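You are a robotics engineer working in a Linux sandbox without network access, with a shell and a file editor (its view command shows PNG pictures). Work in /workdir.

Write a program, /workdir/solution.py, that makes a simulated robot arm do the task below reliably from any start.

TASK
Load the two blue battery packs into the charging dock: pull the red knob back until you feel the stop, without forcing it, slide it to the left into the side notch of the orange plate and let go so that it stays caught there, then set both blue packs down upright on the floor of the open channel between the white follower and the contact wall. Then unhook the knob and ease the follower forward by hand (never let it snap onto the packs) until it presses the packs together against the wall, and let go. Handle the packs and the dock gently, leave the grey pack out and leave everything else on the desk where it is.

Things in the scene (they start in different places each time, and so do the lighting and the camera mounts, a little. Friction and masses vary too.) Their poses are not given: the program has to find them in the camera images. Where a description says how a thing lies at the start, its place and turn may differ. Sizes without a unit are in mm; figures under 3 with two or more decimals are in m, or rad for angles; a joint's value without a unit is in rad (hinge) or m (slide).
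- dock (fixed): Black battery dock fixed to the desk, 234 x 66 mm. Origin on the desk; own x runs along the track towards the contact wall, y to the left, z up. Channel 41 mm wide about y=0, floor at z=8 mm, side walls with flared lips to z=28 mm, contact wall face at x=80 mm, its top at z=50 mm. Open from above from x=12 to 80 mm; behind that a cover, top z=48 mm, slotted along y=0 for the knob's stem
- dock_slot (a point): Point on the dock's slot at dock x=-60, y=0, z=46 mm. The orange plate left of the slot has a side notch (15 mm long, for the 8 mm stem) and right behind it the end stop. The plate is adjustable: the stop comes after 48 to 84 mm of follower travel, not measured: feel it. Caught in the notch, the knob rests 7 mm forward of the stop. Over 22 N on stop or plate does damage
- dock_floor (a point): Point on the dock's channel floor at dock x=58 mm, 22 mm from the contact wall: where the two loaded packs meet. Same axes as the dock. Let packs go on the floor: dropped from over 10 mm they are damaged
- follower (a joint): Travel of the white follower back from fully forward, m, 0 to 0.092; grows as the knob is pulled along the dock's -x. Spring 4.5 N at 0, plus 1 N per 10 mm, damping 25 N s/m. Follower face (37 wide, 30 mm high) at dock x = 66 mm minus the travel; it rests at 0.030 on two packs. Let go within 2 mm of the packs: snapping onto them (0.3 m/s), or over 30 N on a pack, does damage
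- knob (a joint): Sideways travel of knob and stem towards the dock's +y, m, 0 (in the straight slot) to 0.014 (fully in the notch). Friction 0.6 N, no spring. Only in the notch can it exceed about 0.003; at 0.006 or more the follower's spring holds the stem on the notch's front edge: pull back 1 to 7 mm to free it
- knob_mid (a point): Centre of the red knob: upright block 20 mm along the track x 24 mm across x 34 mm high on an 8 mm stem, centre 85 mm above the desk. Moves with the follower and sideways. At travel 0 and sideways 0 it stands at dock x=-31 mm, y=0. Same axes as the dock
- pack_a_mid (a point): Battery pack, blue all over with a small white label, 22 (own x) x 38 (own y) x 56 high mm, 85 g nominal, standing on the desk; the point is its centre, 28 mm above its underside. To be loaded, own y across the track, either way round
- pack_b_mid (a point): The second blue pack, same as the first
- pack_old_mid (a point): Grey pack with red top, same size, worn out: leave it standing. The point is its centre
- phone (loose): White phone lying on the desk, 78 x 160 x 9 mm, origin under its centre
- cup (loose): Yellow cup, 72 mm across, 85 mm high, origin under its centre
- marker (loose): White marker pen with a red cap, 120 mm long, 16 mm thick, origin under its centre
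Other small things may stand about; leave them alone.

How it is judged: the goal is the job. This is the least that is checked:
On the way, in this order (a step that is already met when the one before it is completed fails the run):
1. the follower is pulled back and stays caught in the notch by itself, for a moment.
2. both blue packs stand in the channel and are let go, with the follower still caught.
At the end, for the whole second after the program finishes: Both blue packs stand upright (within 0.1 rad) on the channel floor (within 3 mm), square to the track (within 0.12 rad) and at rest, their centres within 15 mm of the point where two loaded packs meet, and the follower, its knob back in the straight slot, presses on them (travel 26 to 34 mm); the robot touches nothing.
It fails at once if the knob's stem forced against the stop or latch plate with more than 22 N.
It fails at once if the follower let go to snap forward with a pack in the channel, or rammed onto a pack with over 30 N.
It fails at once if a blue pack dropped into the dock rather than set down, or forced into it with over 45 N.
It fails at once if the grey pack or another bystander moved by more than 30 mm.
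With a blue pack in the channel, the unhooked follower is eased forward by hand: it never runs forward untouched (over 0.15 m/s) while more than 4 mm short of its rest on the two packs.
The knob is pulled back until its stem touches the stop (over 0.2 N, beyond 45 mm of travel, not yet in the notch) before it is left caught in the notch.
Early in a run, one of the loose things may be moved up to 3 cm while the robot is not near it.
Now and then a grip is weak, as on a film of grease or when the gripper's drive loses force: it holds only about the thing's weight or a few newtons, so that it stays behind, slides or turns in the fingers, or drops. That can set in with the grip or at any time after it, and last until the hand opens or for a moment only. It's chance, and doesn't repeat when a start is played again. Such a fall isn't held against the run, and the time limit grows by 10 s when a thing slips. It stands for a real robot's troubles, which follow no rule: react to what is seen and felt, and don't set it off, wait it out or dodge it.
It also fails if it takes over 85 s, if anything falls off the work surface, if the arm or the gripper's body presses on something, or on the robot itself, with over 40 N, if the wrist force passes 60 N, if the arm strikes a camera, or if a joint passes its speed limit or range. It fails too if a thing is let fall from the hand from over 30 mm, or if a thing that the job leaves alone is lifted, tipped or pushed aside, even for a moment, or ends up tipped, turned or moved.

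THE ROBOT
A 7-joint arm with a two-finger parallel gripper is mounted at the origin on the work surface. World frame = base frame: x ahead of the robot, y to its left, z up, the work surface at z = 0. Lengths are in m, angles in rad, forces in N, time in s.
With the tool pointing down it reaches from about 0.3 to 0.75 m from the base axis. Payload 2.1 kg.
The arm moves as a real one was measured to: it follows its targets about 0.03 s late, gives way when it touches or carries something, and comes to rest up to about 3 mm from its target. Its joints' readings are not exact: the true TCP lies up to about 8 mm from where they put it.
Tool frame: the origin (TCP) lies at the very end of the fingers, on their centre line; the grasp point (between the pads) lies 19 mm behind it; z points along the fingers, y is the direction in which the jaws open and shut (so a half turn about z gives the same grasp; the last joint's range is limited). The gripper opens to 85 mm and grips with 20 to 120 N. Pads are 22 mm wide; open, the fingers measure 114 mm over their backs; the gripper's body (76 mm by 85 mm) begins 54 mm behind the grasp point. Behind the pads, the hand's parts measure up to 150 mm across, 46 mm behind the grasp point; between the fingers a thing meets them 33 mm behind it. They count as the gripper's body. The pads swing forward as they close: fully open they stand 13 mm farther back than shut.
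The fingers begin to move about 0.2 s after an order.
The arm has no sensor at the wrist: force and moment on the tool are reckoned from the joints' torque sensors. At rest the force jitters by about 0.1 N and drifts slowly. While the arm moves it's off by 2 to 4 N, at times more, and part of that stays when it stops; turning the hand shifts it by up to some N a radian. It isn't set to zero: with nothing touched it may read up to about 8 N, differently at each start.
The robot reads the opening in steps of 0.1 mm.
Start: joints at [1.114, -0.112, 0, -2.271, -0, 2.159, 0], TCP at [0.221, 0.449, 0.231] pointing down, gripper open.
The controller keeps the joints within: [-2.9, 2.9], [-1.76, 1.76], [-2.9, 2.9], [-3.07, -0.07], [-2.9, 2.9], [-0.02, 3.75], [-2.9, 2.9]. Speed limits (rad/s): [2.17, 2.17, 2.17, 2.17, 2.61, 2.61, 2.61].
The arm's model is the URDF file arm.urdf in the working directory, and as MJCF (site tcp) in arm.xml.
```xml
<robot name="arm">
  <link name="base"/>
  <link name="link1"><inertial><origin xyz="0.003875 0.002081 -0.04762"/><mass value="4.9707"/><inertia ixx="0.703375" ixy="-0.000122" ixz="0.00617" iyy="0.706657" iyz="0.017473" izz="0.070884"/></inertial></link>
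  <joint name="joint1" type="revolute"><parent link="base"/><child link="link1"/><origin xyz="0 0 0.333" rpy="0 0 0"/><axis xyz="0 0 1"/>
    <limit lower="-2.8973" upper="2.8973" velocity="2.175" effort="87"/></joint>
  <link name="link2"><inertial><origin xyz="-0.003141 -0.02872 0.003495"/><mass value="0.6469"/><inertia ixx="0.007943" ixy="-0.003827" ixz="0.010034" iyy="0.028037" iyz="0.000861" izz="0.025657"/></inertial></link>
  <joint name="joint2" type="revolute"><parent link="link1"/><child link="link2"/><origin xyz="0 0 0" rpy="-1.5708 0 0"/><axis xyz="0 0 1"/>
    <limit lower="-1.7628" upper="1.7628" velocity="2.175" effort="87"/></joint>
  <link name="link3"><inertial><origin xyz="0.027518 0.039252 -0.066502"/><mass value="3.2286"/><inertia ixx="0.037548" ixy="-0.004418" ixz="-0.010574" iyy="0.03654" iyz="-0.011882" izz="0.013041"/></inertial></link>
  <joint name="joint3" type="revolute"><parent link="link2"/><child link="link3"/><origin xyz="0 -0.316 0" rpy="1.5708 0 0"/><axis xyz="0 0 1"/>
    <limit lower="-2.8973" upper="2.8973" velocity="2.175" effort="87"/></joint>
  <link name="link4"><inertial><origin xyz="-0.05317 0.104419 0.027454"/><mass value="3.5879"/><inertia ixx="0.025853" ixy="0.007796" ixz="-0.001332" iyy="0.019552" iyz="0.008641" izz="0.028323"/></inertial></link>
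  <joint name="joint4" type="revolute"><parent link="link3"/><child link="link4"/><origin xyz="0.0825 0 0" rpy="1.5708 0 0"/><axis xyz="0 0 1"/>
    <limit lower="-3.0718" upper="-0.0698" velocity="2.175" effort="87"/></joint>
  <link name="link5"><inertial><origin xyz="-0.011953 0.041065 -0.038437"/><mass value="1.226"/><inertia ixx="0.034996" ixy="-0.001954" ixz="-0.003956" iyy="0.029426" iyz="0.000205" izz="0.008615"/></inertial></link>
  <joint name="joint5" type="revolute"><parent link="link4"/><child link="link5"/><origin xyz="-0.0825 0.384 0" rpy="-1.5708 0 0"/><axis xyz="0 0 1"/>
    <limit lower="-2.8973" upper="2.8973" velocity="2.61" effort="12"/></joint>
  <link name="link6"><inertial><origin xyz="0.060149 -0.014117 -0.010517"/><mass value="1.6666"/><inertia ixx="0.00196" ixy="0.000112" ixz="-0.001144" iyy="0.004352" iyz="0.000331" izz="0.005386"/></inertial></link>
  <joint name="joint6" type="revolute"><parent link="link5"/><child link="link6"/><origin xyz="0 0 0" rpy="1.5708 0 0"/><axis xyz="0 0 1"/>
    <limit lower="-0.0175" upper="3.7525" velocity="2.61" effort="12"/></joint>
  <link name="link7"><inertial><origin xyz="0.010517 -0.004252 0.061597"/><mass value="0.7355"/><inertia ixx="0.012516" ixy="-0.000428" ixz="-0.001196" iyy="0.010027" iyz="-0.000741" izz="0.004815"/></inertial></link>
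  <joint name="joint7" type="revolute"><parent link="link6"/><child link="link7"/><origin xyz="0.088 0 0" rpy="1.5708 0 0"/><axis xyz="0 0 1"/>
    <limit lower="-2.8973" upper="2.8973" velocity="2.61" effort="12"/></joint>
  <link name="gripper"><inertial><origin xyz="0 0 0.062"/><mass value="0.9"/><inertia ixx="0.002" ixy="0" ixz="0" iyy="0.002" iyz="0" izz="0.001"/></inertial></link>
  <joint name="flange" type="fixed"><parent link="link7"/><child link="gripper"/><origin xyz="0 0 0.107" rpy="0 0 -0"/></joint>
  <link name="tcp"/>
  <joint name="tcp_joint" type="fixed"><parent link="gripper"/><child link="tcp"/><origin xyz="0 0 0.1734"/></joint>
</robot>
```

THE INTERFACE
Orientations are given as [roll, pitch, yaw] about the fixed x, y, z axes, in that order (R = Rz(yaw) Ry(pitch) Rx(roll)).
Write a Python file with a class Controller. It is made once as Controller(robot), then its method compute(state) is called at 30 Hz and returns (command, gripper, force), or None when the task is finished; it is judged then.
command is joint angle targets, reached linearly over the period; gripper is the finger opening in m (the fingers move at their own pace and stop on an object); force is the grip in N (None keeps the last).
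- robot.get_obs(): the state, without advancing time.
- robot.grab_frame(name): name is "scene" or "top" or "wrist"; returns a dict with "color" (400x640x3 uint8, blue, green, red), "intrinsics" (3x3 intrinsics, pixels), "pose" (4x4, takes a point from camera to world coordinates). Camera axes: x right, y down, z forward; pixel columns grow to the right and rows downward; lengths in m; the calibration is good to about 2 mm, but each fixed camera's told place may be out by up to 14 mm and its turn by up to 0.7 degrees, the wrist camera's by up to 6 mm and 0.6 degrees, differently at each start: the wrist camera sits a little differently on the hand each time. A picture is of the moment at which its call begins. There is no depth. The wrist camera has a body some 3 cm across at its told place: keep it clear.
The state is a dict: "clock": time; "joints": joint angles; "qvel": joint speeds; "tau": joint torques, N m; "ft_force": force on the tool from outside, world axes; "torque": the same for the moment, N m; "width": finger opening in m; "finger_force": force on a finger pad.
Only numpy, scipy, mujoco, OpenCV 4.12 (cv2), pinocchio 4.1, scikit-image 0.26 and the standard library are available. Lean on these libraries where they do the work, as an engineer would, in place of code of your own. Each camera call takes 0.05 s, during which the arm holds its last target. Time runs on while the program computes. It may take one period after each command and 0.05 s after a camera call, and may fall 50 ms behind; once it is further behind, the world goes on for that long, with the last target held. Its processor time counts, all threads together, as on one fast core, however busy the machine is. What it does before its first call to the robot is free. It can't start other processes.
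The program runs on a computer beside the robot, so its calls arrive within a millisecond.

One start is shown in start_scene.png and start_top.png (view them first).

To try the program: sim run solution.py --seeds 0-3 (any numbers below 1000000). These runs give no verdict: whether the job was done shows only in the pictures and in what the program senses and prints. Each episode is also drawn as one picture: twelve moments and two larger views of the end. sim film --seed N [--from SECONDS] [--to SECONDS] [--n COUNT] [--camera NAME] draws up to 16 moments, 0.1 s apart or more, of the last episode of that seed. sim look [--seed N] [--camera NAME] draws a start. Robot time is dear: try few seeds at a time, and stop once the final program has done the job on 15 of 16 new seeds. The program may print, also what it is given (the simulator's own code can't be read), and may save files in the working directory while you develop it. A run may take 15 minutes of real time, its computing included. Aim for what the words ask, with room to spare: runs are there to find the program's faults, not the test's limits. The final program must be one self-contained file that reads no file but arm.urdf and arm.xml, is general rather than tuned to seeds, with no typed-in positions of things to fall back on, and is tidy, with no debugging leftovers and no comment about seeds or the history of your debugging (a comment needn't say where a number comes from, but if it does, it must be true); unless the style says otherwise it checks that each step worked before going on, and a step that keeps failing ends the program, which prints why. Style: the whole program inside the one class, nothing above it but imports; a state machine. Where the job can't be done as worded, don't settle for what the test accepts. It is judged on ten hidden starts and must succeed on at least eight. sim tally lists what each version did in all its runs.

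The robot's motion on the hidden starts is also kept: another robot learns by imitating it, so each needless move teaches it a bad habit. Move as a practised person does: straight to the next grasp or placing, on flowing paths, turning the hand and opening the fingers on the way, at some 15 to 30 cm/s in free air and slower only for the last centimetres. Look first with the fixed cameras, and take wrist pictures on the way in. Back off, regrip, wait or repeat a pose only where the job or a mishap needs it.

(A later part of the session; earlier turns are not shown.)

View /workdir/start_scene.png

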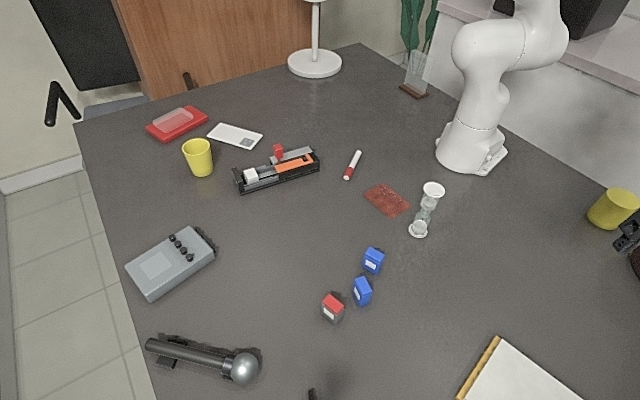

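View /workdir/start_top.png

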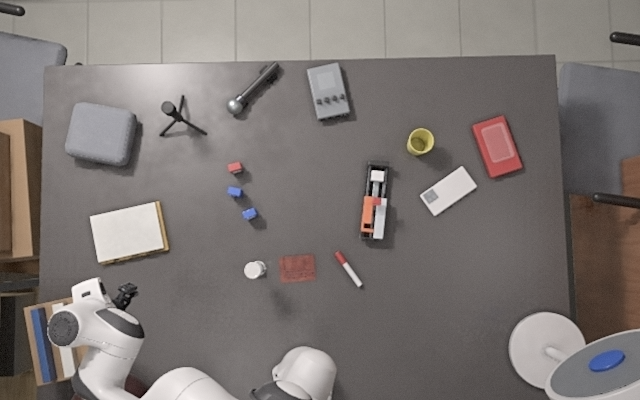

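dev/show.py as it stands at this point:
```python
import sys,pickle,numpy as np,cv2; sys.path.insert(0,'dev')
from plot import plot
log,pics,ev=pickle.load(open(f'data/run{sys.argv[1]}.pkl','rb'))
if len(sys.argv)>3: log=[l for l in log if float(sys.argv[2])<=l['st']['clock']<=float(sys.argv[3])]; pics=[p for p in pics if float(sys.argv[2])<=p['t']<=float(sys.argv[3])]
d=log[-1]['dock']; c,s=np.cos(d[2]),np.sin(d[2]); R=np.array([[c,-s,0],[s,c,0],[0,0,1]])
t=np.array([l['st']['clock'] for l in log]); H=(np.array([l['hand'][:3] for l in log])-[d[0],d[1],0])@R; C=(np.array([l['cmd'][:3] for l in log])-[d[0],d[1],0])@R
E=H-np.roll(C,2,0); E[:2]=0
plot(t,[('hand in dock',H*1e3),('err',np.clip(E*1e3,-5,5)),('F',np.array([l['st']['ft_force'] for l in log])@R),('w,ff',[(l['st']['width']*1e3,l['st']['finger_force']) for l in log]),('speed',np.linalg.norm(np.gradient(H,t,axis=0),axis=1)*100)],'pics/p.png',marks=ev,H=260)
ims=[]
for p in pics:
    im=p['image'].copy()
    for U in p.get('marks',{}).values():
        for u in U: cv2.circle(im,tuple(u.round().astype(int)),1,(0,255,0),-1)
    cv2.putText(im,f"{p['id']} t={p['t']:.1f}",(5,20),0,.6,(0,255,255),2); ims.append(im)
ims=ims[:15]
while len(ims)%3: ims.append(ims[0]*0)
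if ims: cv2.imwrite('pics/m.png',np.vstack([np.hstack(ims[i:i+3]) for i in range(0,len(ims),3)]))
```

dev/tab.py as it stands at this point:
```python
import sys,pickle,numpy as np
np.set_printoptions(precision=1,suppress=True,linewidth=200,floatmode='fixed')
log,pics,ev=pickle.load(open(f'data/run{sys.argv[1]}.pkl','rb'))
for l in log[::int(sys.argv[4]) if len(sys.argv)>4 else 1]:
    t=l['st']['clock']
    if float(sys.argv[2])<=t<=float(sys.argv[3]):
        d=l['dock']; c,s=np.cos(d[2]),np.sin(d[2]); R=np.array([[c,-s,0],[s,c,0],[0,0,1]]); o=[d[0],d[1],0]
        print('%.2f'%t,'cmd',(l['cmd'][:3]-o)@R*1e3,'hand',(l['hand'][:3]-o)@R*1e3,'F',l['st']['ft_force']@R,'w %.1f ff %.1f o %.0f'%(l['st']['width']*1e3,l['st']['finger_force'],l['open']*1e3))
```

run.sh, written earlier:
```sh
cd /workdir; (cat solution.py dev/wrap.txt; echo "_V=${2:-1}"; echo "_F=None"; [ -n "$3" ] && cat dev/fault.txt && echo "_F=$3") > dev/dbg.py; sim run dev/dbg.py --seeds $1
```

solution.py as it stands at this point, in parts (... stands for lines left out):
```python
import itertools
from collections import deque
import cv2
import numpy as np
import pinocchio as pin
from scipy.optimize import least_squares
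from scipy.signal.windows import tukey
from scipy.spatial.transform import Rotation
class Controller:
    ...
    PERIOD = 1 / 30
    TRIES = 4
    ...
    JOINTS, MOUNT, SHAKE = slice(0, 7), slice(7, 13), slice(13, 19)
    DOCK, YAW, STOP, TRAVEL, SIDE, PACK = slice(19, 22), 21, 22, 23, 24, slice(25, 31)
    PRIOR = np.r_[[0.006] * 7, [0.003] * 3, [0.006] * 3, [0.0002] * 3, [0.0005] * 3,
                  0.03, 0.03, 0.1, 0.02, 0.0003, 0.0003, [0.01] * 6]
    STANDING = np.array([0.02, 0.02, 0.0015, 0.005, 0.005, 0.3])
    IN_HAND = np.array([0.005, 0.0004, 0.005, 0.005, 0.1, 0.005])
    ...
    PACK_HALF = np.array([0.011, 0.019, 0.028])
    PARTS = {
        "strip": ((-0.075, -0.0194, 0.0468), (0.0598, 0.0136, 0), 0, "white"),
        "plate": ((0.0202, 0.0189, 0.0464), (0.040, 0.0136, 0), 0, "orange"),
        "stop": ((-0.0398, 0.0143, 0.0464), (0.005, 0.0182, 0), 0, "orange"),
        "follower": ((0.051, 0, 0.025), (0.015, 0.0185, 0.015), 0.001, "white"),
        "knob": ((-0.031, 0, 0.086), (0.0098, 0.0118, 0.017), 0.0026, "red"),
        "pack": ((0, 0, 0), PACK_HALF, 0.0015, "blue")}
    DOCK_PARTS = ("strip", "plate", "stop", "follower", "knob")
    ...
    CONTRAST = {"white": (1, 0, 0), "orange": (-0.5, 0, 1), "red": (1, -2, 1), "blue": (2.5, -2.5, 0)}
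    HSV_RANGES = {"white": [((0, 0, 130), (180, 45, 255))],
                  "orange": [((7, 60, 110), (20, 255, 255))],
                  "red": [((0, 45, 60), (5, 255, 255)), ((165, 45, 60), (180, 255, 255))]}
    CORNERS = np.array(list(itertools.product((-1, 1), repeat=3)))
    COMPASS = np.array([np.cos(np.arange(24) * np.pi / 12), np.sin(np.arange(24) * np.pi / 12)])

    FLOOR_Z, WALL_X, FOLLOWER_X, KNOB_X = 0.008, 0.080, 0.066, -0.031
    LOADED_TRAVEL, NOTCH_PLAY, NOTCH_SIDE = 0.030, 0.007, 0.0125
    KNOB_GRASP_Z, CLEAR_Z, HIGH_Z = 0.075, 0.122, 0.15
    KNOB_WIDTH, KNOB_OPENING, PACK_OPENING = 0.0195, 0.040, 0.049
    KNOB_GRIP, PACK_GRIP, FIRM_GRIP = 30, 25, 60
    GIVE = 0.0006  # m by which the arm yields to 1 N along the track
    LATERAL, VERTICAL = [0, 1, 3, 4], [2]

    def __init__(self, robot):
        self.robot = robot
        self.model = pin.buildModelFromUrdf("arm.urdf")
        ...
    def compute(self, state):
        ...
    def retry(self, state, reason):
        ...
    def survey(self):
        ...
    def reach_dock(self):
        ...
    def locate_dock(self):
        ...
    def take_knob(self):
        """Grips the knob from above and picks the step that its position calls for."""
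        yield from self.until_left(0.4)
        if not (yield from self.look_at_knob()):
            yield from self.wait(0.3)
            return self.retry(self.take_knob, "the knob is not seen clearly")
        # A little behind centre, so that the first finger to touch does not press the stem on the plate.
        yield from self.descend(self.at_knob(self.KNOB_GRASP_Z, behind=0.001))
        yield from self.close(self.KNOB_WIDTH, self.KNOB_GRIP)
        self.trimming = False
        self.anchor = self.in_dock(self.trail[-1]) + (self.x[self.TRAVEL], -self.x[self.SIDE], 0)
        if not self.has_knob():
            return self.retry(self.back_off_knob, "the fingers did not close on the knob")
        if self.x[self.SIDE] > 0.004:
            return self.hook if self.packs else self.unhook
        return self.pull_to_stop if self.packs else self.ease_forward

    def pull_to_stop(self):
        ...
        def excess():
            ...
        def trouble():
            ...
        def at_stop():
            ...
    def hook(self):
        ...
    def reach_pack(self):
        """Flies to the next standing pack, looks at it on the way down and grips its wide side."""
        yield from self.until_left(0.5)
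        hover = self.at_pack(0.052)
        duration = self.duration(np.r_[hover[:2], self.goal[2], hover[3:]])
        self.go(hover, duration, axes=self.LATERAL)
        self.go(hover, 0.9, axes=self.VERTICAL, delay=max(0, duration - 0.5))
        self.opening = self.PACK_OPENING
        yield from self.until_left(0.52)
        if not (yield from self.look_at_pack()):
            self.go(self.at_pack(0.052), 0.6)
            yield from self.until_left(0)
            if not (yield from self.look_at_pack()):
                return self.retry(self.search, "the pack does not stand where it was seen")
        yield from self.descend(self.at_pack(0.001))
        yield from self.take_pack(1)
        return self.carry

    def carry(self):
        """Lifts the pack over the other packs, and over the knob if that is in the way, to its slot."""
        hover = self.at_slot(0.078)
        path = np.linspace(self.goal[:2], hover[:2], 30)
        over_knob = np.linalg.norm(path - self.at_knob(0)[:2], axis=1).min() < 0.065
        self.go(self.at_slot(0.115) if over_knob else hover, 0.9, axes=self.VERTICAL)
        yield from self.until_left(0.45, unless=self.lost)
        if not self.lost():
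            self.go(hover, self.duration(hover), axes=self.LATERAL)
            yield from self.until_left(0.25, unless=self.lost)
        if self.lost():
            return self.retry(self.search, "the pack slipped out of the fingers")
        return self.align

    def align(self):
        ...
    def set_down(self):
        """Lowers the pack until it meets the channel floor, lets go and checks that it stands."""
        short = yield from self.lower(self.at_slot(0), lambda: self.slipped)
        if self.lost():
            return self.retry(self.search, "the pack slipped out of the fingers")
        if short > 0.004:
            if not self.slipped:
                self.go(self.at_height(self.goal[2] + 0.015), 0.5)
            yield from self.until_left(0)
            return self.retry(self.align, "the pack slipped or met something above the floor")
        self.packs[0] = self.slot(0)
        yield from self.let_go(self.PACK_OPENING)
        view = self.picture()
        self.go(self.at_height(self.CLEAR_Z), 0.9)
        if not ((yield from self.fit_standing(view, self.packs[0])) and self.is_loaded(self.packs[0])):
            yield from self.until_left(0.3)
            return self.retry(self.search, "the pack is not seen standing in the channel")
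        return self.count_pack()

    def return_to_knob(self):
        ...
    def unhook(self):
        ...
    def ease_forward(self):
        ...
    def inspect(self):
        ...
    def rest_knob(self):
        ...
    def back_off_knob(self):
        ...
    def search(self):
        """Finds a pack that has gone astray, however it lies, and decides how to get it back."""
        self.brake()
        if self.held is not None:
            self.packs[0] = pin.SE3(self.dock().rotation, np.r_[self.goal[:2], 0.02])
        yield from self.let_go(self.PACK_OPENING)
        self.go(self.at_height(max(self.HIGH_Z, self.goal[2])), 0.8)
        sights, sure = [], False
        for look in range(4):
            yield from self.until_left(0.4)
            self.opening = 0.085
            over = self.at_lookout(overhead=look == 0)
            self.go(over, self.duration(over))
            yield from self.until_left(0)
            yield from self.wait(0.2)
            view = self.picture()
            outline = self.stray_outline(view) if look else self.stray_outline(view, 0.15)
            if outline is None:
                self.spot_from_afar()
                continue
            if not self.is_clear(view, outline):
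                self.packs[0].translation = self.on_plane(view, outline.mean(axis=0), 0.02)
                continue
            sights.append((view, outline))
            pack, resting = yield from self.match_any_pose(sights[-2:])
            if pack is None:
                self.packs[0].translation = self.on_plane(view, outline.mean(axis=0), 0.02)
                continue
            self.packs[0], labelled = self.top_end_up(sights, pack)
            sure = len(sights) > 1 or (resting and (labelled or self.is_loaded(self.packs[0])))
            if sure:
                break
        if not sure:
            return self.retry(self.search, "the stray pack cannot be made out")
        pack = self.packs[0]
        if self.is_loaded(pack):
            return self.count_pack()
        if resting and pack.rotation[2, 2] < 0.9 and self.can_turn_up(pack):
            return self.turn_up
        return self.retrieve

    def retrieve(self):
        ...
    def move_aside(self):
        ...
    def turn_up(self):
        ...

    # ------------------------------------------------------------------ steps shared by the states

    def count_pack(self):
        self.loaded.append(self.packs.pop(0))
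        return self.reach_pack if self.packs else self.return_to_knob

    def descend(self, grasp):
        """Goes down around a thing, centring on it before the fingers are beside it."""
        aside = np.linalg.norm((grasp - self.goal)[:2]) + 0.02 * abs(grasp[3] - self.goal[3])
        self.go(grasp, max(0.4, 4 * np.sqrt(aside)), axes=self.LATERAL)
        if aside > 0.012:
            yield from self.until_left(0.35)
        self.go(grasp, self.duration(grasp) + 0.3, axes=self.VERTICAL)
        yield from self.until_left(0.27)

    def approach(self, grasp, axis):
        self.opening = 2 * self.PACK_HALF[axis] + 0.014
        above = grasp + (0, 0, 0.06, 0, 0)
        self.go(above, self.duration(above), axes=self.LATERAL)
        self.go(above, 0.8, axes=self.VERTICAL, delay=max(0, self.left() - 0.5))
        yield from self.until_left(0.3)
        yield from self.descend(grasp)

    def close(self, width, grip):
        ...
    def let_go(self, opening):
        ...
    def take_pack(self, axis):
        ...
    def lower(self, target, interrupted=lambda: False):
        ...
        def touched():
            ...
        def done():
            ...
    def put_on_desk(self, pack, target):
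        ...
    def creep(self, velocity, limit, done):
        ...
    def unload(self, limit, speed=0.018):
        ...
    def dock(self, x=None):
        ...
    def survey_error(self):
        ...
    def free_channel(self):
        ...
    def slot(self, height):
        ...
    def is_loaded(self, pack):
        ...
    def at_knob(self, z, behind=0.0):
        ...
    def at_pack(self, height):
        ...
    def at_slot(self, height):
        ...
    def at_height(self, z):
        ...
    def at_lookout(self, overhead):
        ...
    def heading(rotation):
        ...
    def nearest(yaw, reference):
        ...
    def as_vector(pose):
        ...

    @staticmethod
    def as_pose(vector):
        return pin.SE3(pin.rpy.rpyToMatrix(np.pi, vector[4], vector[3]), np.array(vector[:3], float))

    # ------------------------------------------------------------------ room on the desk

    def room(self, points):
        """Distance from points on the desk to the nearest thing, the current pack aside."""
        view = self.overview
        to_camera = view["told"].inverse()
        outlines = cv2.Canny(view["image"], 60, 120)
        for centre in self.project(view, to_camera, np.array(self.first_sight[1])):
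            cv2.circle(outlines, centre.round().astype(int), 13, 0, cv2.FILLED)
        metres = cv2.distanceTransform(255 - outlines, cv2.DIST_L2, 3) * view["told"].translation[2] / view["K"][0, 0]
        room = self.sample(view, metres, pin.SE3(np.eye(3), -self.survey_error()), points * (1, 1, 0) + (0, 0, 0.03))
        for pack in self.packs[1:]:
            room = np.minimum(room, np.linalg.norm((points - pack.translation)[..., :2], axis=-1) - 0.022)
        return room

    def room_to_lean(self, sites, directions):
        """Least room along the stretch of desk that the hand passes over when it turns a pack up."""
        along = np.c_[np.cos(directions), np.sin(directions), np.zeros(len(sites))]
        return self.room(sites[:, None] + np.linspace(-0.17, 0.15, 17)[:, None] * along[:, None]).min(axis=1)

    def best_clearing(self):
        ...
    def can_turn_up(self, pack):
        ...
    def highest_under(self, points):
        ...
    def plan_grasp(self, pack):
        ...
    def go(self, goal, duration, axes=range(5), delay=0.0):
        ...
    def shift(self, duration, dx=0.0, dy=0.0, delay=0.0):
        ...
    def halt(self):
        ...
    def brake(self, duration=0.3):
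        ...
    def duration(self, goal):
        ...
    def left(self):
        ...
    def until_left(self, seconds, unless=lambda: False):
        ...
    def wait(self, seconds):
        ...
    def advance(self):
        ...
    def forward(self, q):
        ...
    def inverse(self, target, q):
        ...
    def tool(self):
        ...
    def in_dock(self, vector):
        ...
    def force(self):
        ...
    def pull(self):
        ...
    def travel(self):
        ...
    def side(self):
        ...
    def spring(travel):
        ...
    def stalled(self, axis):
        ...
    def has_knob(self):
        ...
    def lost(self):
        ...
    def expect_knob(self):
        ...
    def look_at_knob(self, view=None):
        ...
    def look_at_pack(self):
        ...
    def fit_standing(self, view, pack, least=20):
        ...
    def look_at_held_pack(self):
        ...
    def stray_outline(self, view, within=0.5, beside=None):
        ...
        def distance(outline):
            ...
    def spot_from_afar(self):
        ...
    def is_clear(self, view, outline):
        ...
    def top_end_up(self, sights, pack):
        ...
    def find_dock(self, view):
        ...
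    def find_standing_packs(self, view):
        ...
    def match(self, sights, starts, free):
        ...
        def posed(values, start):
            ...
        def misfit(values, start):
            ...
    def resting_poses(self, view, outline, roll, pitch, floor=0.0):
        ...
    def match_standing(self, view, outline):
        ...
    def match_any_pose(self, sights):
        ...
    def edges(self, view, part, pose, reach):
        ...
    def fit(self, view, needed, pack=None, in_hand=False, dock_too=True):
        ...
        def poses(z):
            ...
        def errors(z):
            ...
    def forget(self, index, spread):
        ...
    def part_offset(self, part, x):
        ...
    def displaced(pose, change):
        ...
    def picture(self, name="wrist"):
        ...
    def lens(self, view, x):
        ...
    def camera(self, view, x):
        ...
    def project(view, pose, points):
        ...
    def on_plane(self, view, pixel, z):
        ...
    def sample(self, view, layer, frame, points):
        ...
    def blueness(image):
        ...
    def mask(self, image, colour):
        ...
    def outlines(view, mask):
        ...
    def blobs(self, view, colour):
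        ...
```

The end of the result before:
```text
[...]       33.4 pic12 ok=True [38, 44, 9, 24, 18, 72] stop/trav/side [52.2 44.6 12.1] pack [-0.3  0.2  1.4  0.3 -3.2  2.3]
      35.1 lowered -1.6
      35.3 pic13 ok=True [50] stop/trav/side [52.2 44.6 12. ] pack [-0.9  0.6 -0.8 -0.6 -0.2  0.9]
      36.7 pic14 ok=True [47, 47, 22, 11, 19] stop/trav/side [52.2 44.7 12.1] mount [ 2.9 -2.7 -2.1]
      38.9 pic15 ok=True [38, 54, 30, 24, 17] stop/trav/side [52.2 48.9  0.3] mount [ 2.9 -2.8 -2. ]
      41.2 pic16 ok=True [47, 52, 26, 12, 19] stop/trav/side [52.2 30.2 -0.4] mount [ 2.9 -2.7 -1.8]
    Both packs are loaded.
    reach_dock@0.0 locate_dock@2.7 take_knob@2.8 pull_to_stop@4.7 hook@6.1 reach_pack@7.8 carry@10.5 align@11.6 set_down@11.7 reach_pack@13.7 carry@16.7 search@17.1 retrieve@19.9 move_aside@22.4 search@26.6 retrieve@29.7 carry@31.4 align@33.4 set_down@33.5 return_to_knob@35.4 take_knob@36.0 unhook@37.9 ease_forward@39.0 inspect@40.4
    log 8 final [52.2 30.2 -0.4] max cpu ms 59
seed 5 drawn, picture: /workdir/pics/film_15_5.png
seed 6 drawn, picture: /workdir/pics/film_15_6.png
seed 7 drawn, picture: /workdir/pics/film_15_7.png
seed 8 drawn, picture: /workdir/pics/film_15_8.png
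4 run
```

```bash
cd /workdir; python dev/show.py 8 15 35; python dev/tab.py 8 16.6 17.2;echo; python dev/tab.py 8 23.2 23.8 2; echo; python dev/tab.py 7 18.5 19; cp pics/m.png pics/m2.png; cp pics/p.png pics/p2.png; python dev/show.py 6
```

View /workdir/pics/m2.png

View /workdir/pics/p.png

```text
16.60 cmd [-153.2  216.0   28.4] hand [-151.8  216.4   28.2] F [-0.7  8.3  1.6] w 37.6 ff 25.1 o 0
16.63 cmd [-153.2  216.0   28.4] hand [-151.8  216.4   28.2] F [-0.7  8.5  1.1] w 37.6 ff 25.1 o 0
16.67 cmd [-153.2  216.0   28.4] hand [-152.0  216.4   28.1] F [-0.9  8.2  1.7] w 37.6 ff 25.2 o 0
16.70 cmd [-153.2  216.0   28.5] hand [-152.0  216.4   28.1] F [-0.2  8.2  1.8] w 37.6 ff 25.1 o 0
16.73 cmd [-153.2  216.0   28.8] hand [-152.0  216.4   28.1] F [-0.4  8.4  1.7] w 37.6 ff 25.2 o 0
16.77 cmd [-153.2  216.0   29.5] hand [-152.0  216.3   28.1] F [-0.9  8.2  2.1] w 37.6 ff 25.8 o 0
16.80 cmd [-153.2  216.0   30.9] hand [-152.0  216.3   28.2] F [-0.8  8.3  1.2] w 37.6 ff 25.7 o 0
16.83 cmd [-153.2  216.0   33.1] hand [-152.1  216.3   28.3] F [-1.0  7.8  0.5] w 37.8 ff 12.5 o 0
16.87 cmd [-153.2  216.0   36.0] hand [-152.2  216.3   29.0] F [-1.0  7.9  0.2] w 38.0 ff 4.9 o 0
16.90 cmd [-153.2  216.0   39.7] hand [-152.2  216.3   30.4] F [-1.1  8.0 -0.2] w 38.0 ff 2.4 o 0
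16.93 cmd [-153.2  216.0   44.0] hand [-152.1  216.3   32.8] F [-0.9  7.7 -0.2] w 38.0 ff 2.0 o 0
16.97 cmd [-153.2  216.0   48.8] hand [-151.9  216.2   36.3] F [-1.1  8.0 -0.8] w 38.0 ff 1.8 o 0
17.00 cmd [-153.2  216.0   53.8] hand [-151.7  216.2   40.9] F [-1.5  7.1  0.2] w 38.0 ff 1.6 o 0
17.03 cmd [-153.2  216.0   58.9] hand [-151.6  216.2   46.3] F [-1.0  7.6  0.5] w 38.0 ff 1.1 o 0
17.07 cmd [-153.2  216.0   64.1] hand [-151.5  216.2   52.4] F [0.0 8.8 1.5] w 38.0 ff 0.5 o 0
17.10 cmd [-153.2  216.0   69.2] hand [-151.5  216.1   58.7] F [0.2 9.4 1.7] w 36.6 ff 0.0 o 0
17.13 cmd [-153.2  216.0   74.4] hand [-151.6  216.0   64.9] F [ 0.7 10.1  2.8] w 31.3 ff 0.0 o 49
17.17 cmd [-153.2  216.0   79.5] hand [-151.9  215.9   70.8] F [-0.2  9.3  3.1] w 26.0 ff 0.0 o 49
17.20 cmd [-153.2  216.0   84.6] hand [-152.2  215.8   76.2] F [-0.5  9.1  2.0] w 20.6 ff 0.0 o 49

23.23 cmd [-153.8  208.7  178.7] hand [-153.4  213.9  177.0] F [1.6 1.0 4.0] w 21.6 ff 24.6 o 0
23.30 cmd [-155.0  202.4  180.0] hand [-154.7  209.4  181.6] F [-0.2  1.0  3.1] w 21.6 ff 24.6 o 0
23.37 cmd [-156.8  193.9  180.0] hand [-155.8  202.6  181.5] F [0.3 2.3 2.0] w 21.9 ff 6.4 o 0
23.43 cmd [-159.0  183.1  180.0] hand [-157.7  193.5  179.2] F [-0.8  1.9  0.2] w 20.8 ff 57.0 o 0
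23.50 cmd [-161.6  170.1  180.0] hand [-159.6  182.3  177.8] F [-0.2  1.3  0.7] w 20.8 ff 64.1 o 0
23.57 cmd [-164.6  155.1  180.0] hand [-161.8  169.1  178.3] F [-0.7  1.2  1.3] w 20.8 ff 64.2 o 0
23.63 cmd [-168.0  138.5  180.0] hand [-164.5  153.7  179.4] F [-2.4  1.7  0.5] w 20.8 ff 64.3 o 0
23.70 cmd [-171.5  120.8  180.0] hand [-168.1  136.6  179.7] F [-2.2  2.9  1.7] w 20.8 ff 64.3 o 0
23.77 cmd [-175.3  102.3  180.0] hand [-172.3  118.5  179.4] F [-2.6  3.6  1.8] w 20.8 ff 64.4 o 0

18.50 cmd [-36.7 389.6  28.6] hand [-35.6 390.3  28.0] F [ 0.7 -4.6  1.1] w 37.6 ff 25.5 o 0
18.53 cmd [-36.7 389.6  28.9] hand [-35.6 390.3  28.0] F [ 0.9 -4.3  1.1] w 37.6 ff 25.5 o 0
18.57 cmd [-36.7 389.6  29.6] hand [-35.6 390.3  28.0] F [ 0.8 -4.5  1.0] w 37.6 ff 25.5 o 0
18.60 cmd [-36.7 389.6  31.0] hand [-35.6 390.3  28.1] F [ 0.8 -4.4  0.0] w 37.6 ff 25.5 o 0
18.63 cmd [-36.7 389.6  33.2] hand [-35.6 390.3  28.2] F [ 0.5 -4.2 -0.4] w 37.8 ff 12.7 o 0
18.67 cmd [-36.7 389.6  36.1] hand [-35.7 390.3  28.8] F [ 0.9 -4.5 -0.7] w 38.0 ff 4.8 o 0
18.70 cmd [-36.7 389.6  39.7] hand [-35.6 390.3  30.1] F [ 0.5 -4.4 -1.1] w 38.0 ff 2.7 o 0
18.73 cmd [-36.7 389.6  44.0] hand [-35.5 390.4  32.4] F [ 0.7 -4.0 -1.4] w 38.0 ff 2.3 o 0
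18.77 cmd [-36.7 389.6  48.8] hand [-35.4 390.4  35.9] F [ 1.9 -4.0 -1.5] w 38.0 ff 2.1 o 0
18.80 cmd [-36.7 389.6  53.9] hand [-35.3 390.5  40.6] F [ 2.0 -3.0 -1.6] w 38.0 ff 1.8 o 0
18.83 cmd [-36.7 389.6  59.0] hand [-35.2 390.5  46.2] F [ 2.3 -3.5 -0.7] w 38.0 ff 1.4 o 0
18.87 cmd [-36.7 389.6  64.1] hand [-35.2 390.5  52.5] F [ 2.8 -3.3 -0.6] w 38.0 ff 0.9 o 0
18.90 cmd [-36.7 389.6  69.1] hand [-35.4 390.3  59.0] F [ 1.7 -4.4  0.0] w 36.3 ff 0.0 o 0
18.93 cmd [-36.7 389.6  74.3] hand [-35.6 390.2  65.4] F [ 0.8 -4.8  0.1] w 31.2 ff 0.0 o 49
18.97 cmd [-36.7 389.6  79.4] hand [-35.8 389.9  71.4] F [ 1.4 -5.6  0.0] w 25.8 ff 0.0 o 49
19.00 cmd [-36.7 389.6  84.5] hand [-36.1 389.7  76.8] F [ 1.4 -5.3 -1.3] w 20.5 ff 0.0 o 49
```

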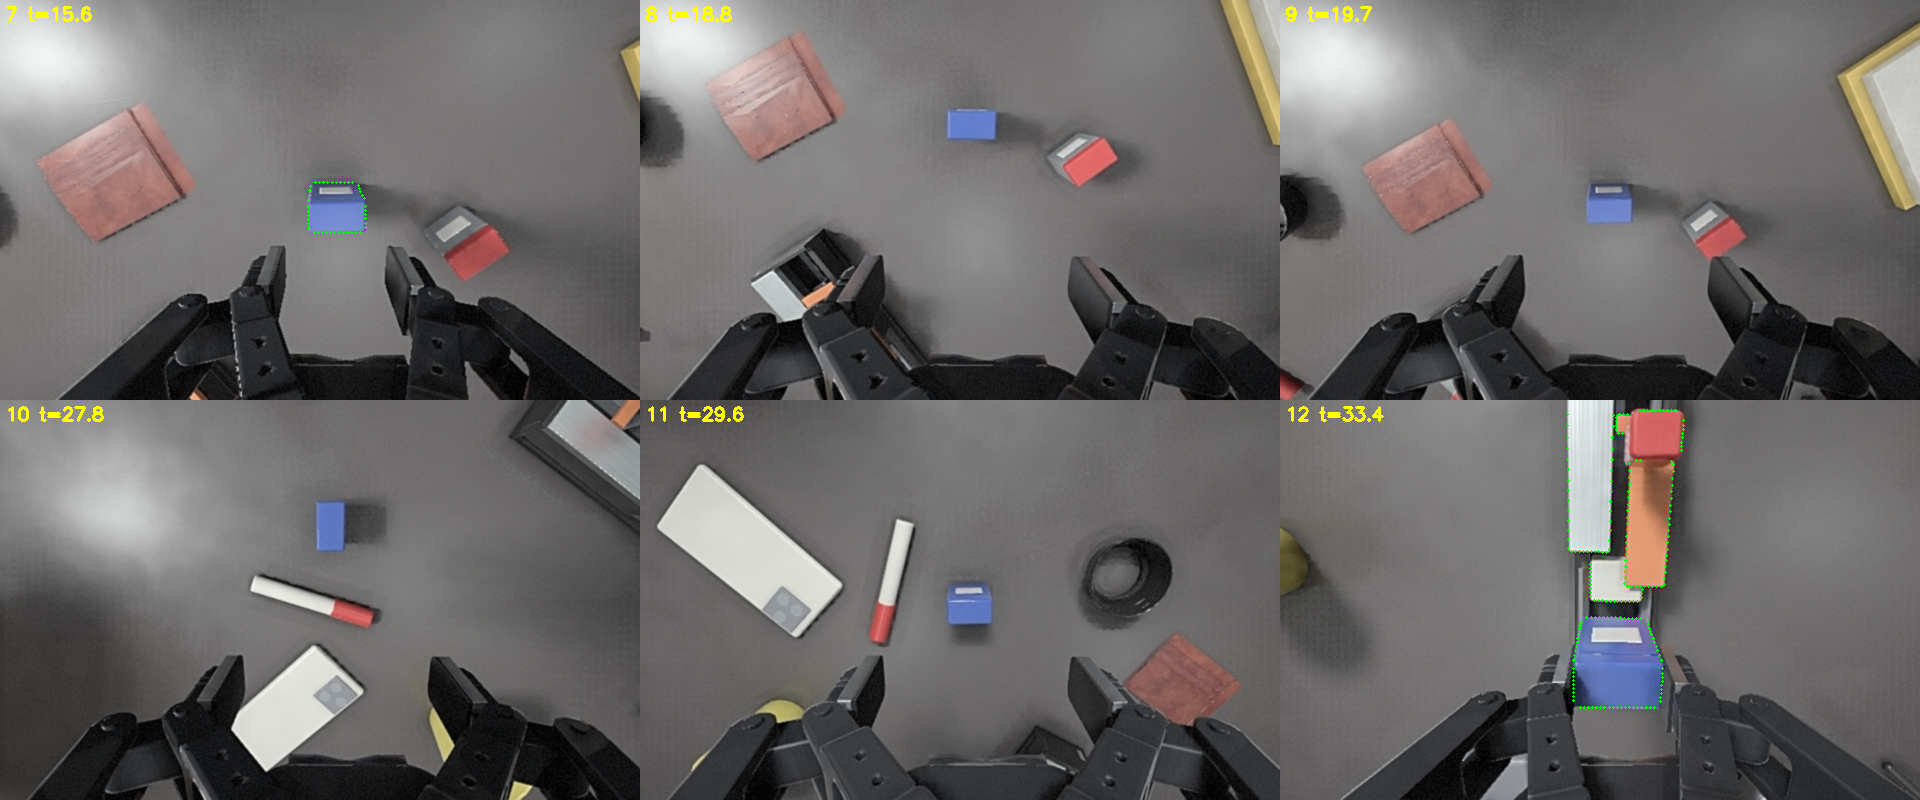

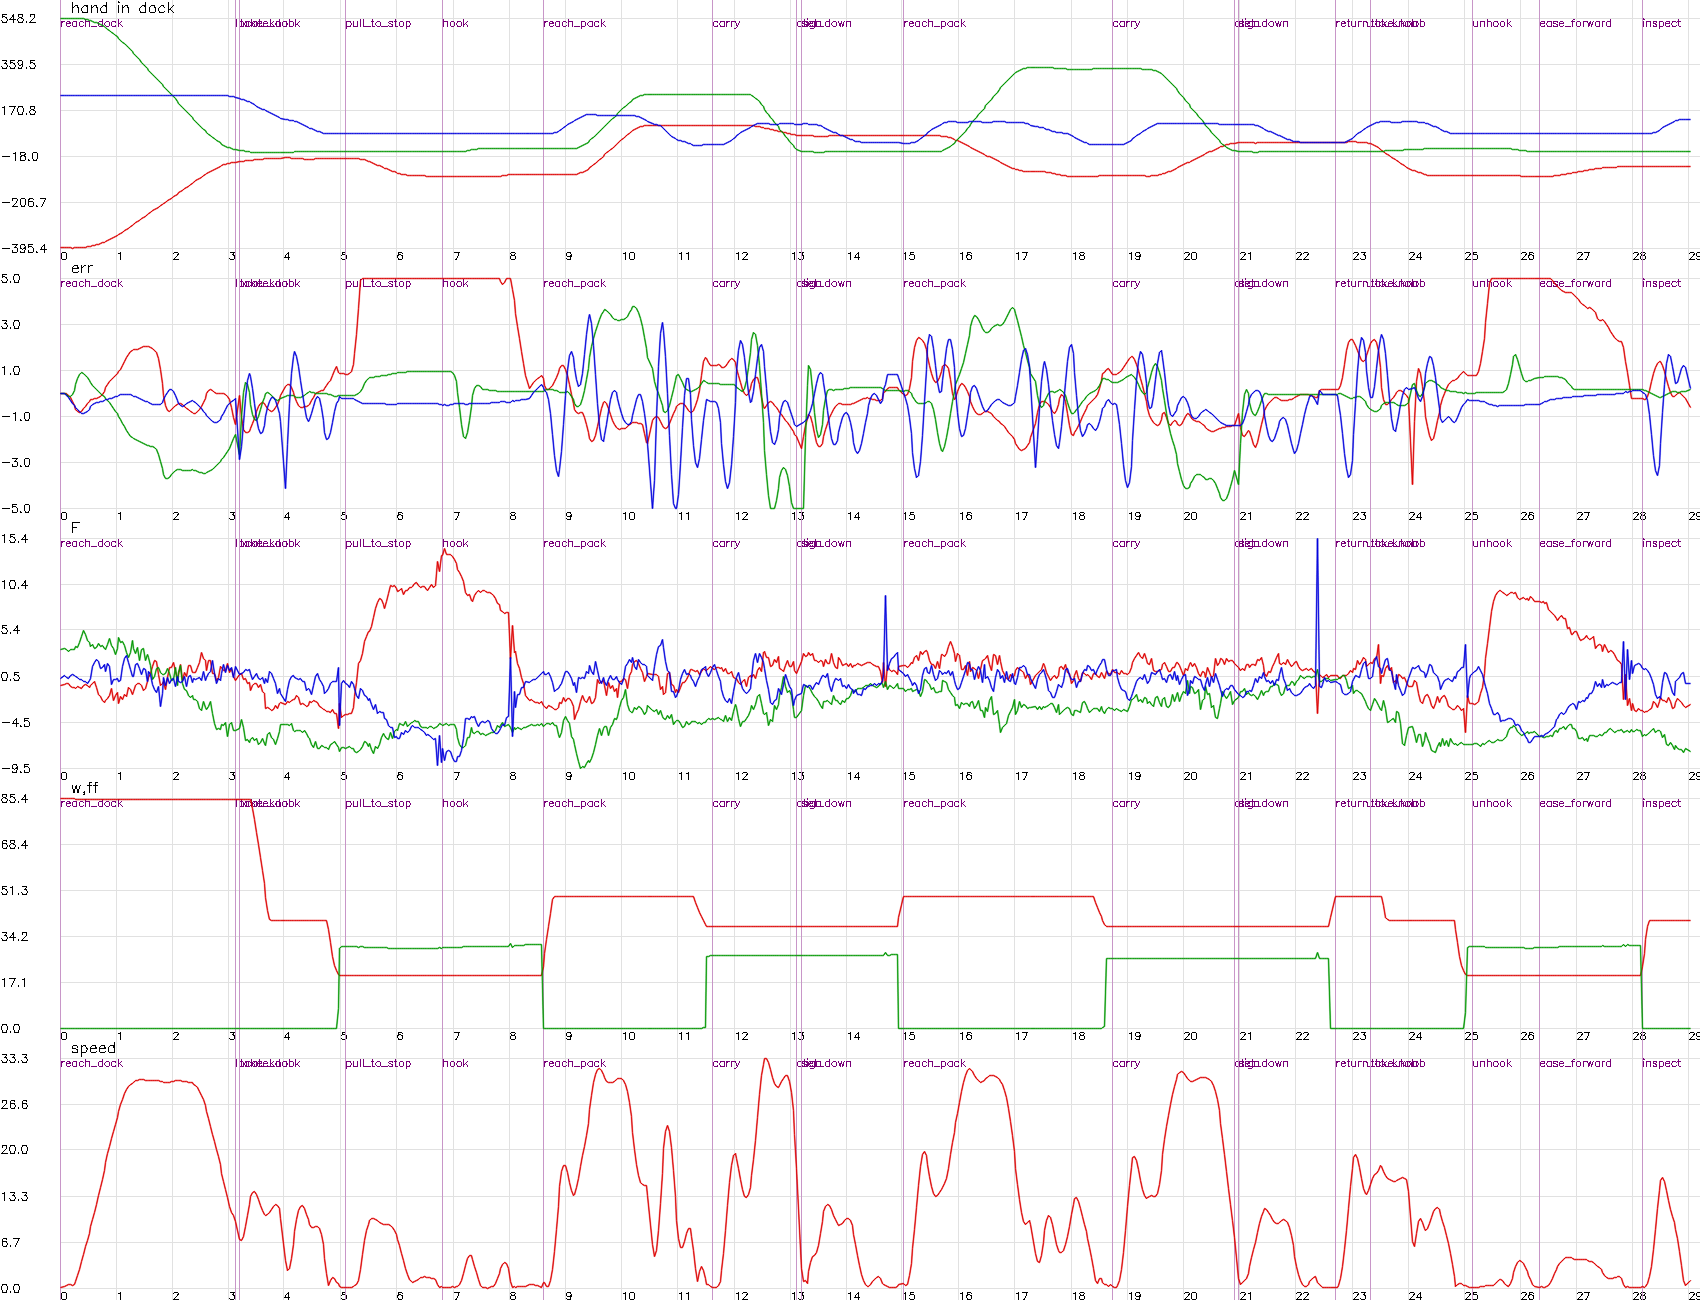

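```bash
cd /workdir; cat > dev/ed.py <<'E'
def edit(*pairs):
    s=open('/workdir/solution.py').read()
    for a,b in pairs:
        assert s.count(a)==1,(s.count(a),a)
        s=s.replace(a,b)
    open('/workdir/solution.py','w').write(s)
E
python - <<'E'
import sys; sys.path.insert(0,'dev')
from ed import edit
edit(('FIRM_GRIP = 30, 25, 60','FIRM_GRIP = 30, 25, 45'),
('''        yield from self.until_left(0.4)
        if not (yield from self.look_at_knob()):''','''        yield from self.until_left(0.3)
        if not (yield from self.look_at_knob()):'''),
('''        hover = self.at_pack(0.052)
        duration = self.duration(np.r_[hover[:2], self.goal[2], hover[3:]])
        self.go(hover, duration, axes=self.LATERAL)
        self.go(hover, 0.9, axes=self.VERTICAL, delay=max(0, duration - 0.5))
        self.opening = self.PACK_OPENING
        yield from self.until_left(0.52)
        if not (yield from self.look_at_pack()):
            self.go(self.at_pack(0.052), 0.6)
''','''        self.opening = self.PACK_OPENING
        yield from self.fly(self.at_pack(max(self.goal[2] - 0.053, 0.06)))
        if not (yield from self.look_at_pack()):
            self.go(self.at_pack(0.06), 0.7)
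'''),
('''        hover = self.at_slot(0.078)
        path = np.linspace(self.goal[:2], hover[:2], 30)
        over_knob = np.linalg.norm(path - self.at_knob(0)[:2], axis=1).min() < 0.065
        self.go(self.at_slot(0.115) if over_knob else hover, 0.9, axes=self.VERTICAL)
        yield from self.until_left(0.45, unless=self.lost)
        if not self.lost():
            self.go(hover, self.duration(hover), axes=self.LATERAL)
            yield from self.until_left(0.25, unless=self.lost)
        if self.lost():
''','''        path = np.linspace(self.goal[:2], self.at_slot(0)[:2], 30)
        height = 0.115 if np.linalg.norm(path - self.at_knob(0)[:2], axis=1).min() < 0.065 else 0.084
        self.go(self.at_slot(height), 0.95, axes=self.VERTICAL)
        yield from self.until_left(0.5, unless=self.lost)
        if not self.lost():
            yield from self.fly(self.at_slot(max(height - 0.025, 0.068)), unless=self.lost)
        if self.lost() and np.linalg.norm(self.pose[:2] - path[0]) < 0.01 and self.packs[0].translation[2] < 0.032:
            self.brake()
            yield from self.let_go(self.PACK_OPENING)
            return self.retry(self.reach_pack, "the pack stayed behind")
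        if self.lost():
'''),
('''    def descend(self, grasp):''','''    def fly(self, hover, unless=lambda: False):
        """Crosses to a hover pose, curving down into it; returns when slow enough for a picture."""
        duration = self.duration(np.r_[hover[:2], self.goal[2], hover[3:]])
        self.go(hover, duration, axes=self.LATERAL)
        self.go(hover, 0.85, axes=self.VERTICAL, delay=max(0, duration - 0.45))
        yield from self.until_left(0.57, unless)

    def descend(self, grasp):'''),
('''        self.go(grasp, max(0.4, 4 * np.sqrt(aside)), axes=self.LATERAL)
        if aside > 0.012:
            yield from self.until_left(0.35)
''','''        centring = max(0.4, 4 * np.sqrt(aside))
        self.go(grasp, centring, axes=self.LATERAL)
        yield from self.wait(centring - 0.4)
'''),
('''        above = grasp + (0, 0, 0.06, 0, 0)
        self.go(above, self.duration(above), axes=self.LATERAL)
        self.go(above, 0.8, axes=self.VERTICAL, delay=max(0, self.left() - 0.5))
        yield from self.until_left(0.3)
''','''        yield from self.fly(np.r_[grasp[:2], self.CLEAR_Z, grasp[3:]])
'''),
('''        outlines = cv2.Canny(view["image"], 60, 120)
        for centre in self.project(view, to_camera, np.array(self.first_sight[1])):
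            cv2.circle(outlines, centre.round().astype(int), 13, 0, cv2.FILLED)
''','''        image, desk = view["image"], cv2.medianBlur(view["image"], 41)
        spots = self.project(view, to_camera, np.array(self.first_sight[1]))
        rows, columns = np.indices(image.shape[:2])
        from_packs = np.min([np.hypot(columns - u, rows - v) for u, v in spots], axis=0)
        shadowless = cv2.Canny(np.maximum(image, desk), 60, 120)
        outlines = np.where(from_packs < 35, shadowless * (from_packs > 12), cv2.Canny(image, 60, 120))
'''))
s=open('solution.py').read()
a=s.index('    def room(self, points):'); b=s.index('    def room_to_lean')
s=s[:a]+'''    def clearance_map(self, view):
        """Distance from each pixel of the top picture to the nearest outline, blue packs and their shadows aside."""
        image, camera = view["image"], view["told"]
        rows, columns = np.indices(image.shape[:2])
        spots = self.project(view, camera.inverse(), np.array(self.first_sight[1]))
        from_packs = np.min([np.hypot(columns - u, rows - v) for u, v in spots], axis=0)
        shadowless = cv2.Canny(np.maximum(image, cv2.medianBlur(image, 41)), 60, 120)
        outlines = np.where(from_packs < 35, shadowless * (from_packs > 12), cv2.Canny(image, 60, 120))
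        return cv2.distanceTransform(255 - outlines, cv2.DIST_L2, 3) * (camera.translation[2] / view["K"][0, 0])

    def room(self, points):
        """Distance from points on the desk to the nearest thing, the current pack aside."""
        view = self.overview
        if "clearance" not in view:
            view["clearance"] = self.clearance_map(view)
        as_surveyed = pin.SE3(np.eye(3), -self.survey_error())
        room = self.sample(view, view["clearance"], as_surveyed, points * (1, 1, 0) + (0, 0, 0.03))
        for pack in self.packs[1:]:
            room = np.minimum(room, np.linalg.norm((points - pack.translation)[..., :2], axis=-1) - 0.022)
        return room

'''+s[b:]
open('solution.py','w').write(s)
E
cat > dev/fault.txt <<'E'
def drop(index, dist=None, height=None):
    def f(s,st,n,r):
        if not hasattr(s,'_t0') and len(s.loaded)==index and s.held is not None and n in('carry','align','set_down'):
            t=s.at_slot(0)
            if (dist and n=='carry' and np.linalg.norm(s.pose[:2]-t[:2])<dist and s.pose[2]>0.09) or (height and n=='set_down' and s.pose[2]-t[2]<height):
                s._t0=st['clock']; print('  INJECT',round(st['clock'],2))
        if hasattr(s,'_t0') and st['clock']<s._t0+0.3: return r[0],0.040,r[2]
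        return r
    return f
E
python dev/off2.py | awk '{print $(NF-1)}' | tr '\n' ' '; bash dev/run.sh 9-10 0 "drop(0,dist=0.22)"
```

```text
74 80 82 89 68 65 78 68 78 55 56 88 78 73 81 66 100 79 70 94 77 91 61 86 71 89 65 62 65 61 67 70 67 64 88 67 71 96 89 75 94 61 84 54 108 60 73 70 80 69 81 67 69 87 63 71 79 52 67 67 182., seed 9: stopped at 88.95 s: the program stopped with an error, or used up its computing time (88.95 s)
  peaks (forces smoothed over 0.04 s; joint_speed as a share of its limit): {'wrist_N': 14.51, 'joint_speed': 0.75}
  printed:
    Traceback (most recent call last):
      File "/workdir/dev/dbg.py", line 1138, in compute
        s._d=1; print(' '.join(f'{n}@{t:.1f}' for t,n in s._ev)); s._dump()
                                                                  ~~~~~~~^^
      File "/workdir/dev/dbg.py", line 1108, in _dump
        p['told']=p['told'].homogeneous
                  ^^^^^^^^^^^^^^^^^^^^^
    AttributeError: 'numpy.ndarray' object has no attribute 'homogeneous'
      INJECT 11.22
      DIP 11.45 carry ff 0.0
    Trying again: the pack slipped out of the fingers.
      15.0 match n=1 resting=True (array([ 29. , 180.9,  19. ]), array([  0., 100.,   0.]))
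        labelled False [-68. -73.   0.]
      16.1 match n=2 resting=True (array([ 28.3, 181. ,  19. ]), array([  0., 100.,   0.]))
        labelled True [69. 73. -0.]
      22.4 lowered 0.1
      24.0 match n=1 resting=True (array([102.1, 204.8,  19. ]), array([  0., 100.,   0.]))
        labelled False [ 51. -86.   0.]
      26.1 match n=2 resting=False (array([104.1, 203.8,  23.8]), array([10., 99.,  9.]))
        labelled True [ 52. -85.   9.]
      31.2 lowered 6.1
      32.8 match n=1 resting=True (array([101.8, 206.5,  19. ]), array([  0., 100.,   0.]))
        labelled False [ 50. -86.   0.]
      35.0 match n=2 resting=False (array([103.7, 205.5,  23.7]), array([10., 99.,  9.]))
        labelled True [ 51. -85.   9.]
      40.1 lowered 6.1
      41.7 match n=1 resting=True (array([101.7, 206.6,  19. ]), array([  0., 100.,   0.]))
        labelled False [ 50. -86.   0.]
      43.8 match n=2 resting=False (array([103.5, 205.6,  23.8]), array([ 9., 99.,  8.]))
        labelled True [ 51. -86.   8.]
      49.0 lowered 6.2
      50.6 match n=1 resting=True (array([101.7, 206.4,  19. ]), array([  0., 100.,   0.]))
        labelled False [ 50. -86.   0.]
      52.7 match n=2 resting=False (array([103.4, 205.2,  24. ]), array([ 7., 99.,  9.]))
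        labelled True [ 51. -86.   9.]
      57.8 lowered 6.6
      59.4 match n=1 resting=True (array([101.4, 206.9,  19. ]), array([  0., 100.,   0.]))
        labelled False [ 50. -87.   0.]
      61.5 match n=2 resting=False (array([103. , 205.7,  24.3]), array([ 7., 99.,  9.]))
        labelled True [ 51. -86.   9.]
      66.7 lowered 6.8
      68.3 match n=1 resting=True (array([101.7, 206.6,  19. ]), array([  0., 100.,   0.]))
        labelled False [ 50. -86.   0.]
      70.4 match n=2 resting=False (array([103.7, 205.5,  23.8]), array([10., 99.,  9.]))
        labelled True [ 51. -86.   9.]
      76.3 lowered -3.0
      78.0 match n=1 resting=True (array([101.1, 206.4,  19. ]), array([  0., 100.,   0.]))
        labelled False [ 51. -86.   0.]
      80.1 match n=2 resting=False (array([102.9, 205.3,  23.9]), array([ 9., 99.,  9.]))
        labelled True [ 52. -85.   9.]
    reach_dock@0.0 locate_dock@2.8 take_knob@2.8 pull_to_stop@4.8 hook@6.2 reach_pack@7.9 carry@10.7 search@11.8 retrieve@16.1 move_aside@18.6 search@22.7 retrieve@26.1 move_aside@28.6 search@31.5 retrieve@35.0 move_aside@37.5 search@40.3 retrieve@43.8 move_aside@46.3 search@49.2 retrieve@52.7 move_aside@55.2 search@58.0 retrieve@61.5 move_aside@64.0 search@66.9 retrieve@70.4 move_aside@72.9 search@76.6 retrieve@80.1 move_aside@82.6
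    log 10 final [49.3 41.6 11.1] max cpu ms 62
      85.2 lowered 6.6
      86.8 match n=1 resting=True (array([101.5, 206.9,  19. ]), array([  0., 100.,   0.]))
        labelled False [ 50. -87.   0.]
      89.0 match n=2 resting=False (array([103.3, 205.8,  24. ]), array([ 9., 99.,  8.]))
        labelled True [ 51. -86.   8.]
    Traceback (most recent call last):
      File "/workdir/dev/dbg.py", line 1129, in compute
        try: r=super().compute(st)
               ~~~~~~~~~~~~~~~^^^^
      File "/workdir/dev/dbg.py", line 96, in compute
        next(self.step)
        ~~~~^^^^^^^^^^^
      File "/workdir/dev/dbg.py", line 376, in retrieve
        grasp, axis = self.plan_grasp(self.packs[0])
                      ~~~~~~~~~~~~~~~^^^^^^^^^^^^^^^
      File "/workdir/dev/dbg.py", line 663, in plan_grasp
        z = max(self.highest_under(centre + fingers @ pin.rpy.rpyToMatrix(0, 0, yaw).T) + 0.005, top - 0.027)
                ~~~~~~~~~~~~~~~~~~^^^^^^^^^^^^^^^^^^^^^^^^^^^^^^^^^^^^^^^^^^^^^^^^^^^^^
      File "/workdir/dev/dbg.py", line 650, in highest_under
        return max(tops + [0.06 * np.any(off_dock & (self.room(points) < 0.004))])
                                                     ~~~~~~~~~^^^^^^^^
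      File "/workdir/dev/dbg.py", line 614, in room
        room = self.sample(view, view["clearance"], as_surveyed, points * (1, 1, 0) + (0, 0, 0.03))
      File "/workdir/dev/dbg.py", line 1076, in sample
        uv = self.project(view, self.camera(view, self.x).inverse() * frame, points).astype(np.float32)
                                ^^^^^^^^^^^^^^^^^^^^^^^^^^^^^^^^^
    AttributeError: 'numpy.ndarray' object has no attribute 'inverse'
    
    reach_dock@0.0 locate_dock@2.8 take_knob@2.8 pull_to_stop@4.8 hook@6.2 reach_pack@7.9 carry@10.7 search@11.8 retrieve@16.1 move_aside@18.6 search@22.7 retrieve@26.1 move_aside@28.6 search@31.5 retrieve@35.0 move_aside@37.5 search@40.3 retrieve@43.8 move_aside@46.3 search@49.2 retrieve@52.7 move_aside@55.2 search@58.0 retrieve@61.5 move_aside@64.0 search@66.9 retrieve@70.4 move_aside@72.9 search@76.6 retrieve@80.1 move_aside@82.6 search@85.5 retrieve@89.0
seed 10: ran (49.8 s, 0.08 s of it while the program computed)
  peaks (forces smoothed over 0.04 s; joint_speed as a share of its limit): {'wrist_N': 17.63, 'joint_speed': 0.73}
  printed:
      INJECT 10.98
      DIP 11.22 carry ff 0.0
    Trying again: the pack slipped out of the fingers.
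      13.3 match n=1 resting=True (array([96.4, 82.7, 11. ]), array([-100.,    0.,    0.]))
        labelled True [99. 11.  0.]
      18.9 lowered -0.0
      20.4 match n=1 resting=True (array([-19.5, 256.5,  11. ]), array([-100.,    0.,    0.]))
        labelled True [ -6. 100.  -0.]
      26.1 lowered 2.6
      28.3 match n=1 resting=True (array([-18.7, 260. ,  28. ]), array([  0.,   0., 100.]))
        labelled False [  0.   0. 100.]
      29.3 match n=2 resting=True (array([-18.7, 260.6,  28. ]), array([  0.,   0., 100.]))
        labelled True [  0.   0. 100.]
      34.3 lowered -0.9
      41.8 lowered -0.9
    Both packs are loaded.
    reach_dock@0.0 locate_dock@2.6 take_knob@2.7 pull_to_stop@4.7 hook@6.1 reach_pack@7.8 carry@10.4 search@11.6 retrieve@13.3 move_aside@15.2 search@19.1 turn_up@20.4 search@26.3 retrieve@29.3 carry@30.9 align@32.8 set_down@32.9 reach_pack@34.6 carry@38.1 align@40.2 set_down@40.3 return_to_knob@42.1 take_knob@42.8 unhook@44.7 ease_forward@45.9 inspect@47.6
    log 9 final [63.8 30.1  0.6] max cpu ms 52
seed 9 drawn, picture: /workdir/pics/film_17_9.png
seed 10 drawn, picture: /workdir/pics/film_17_10.png
2 run
```

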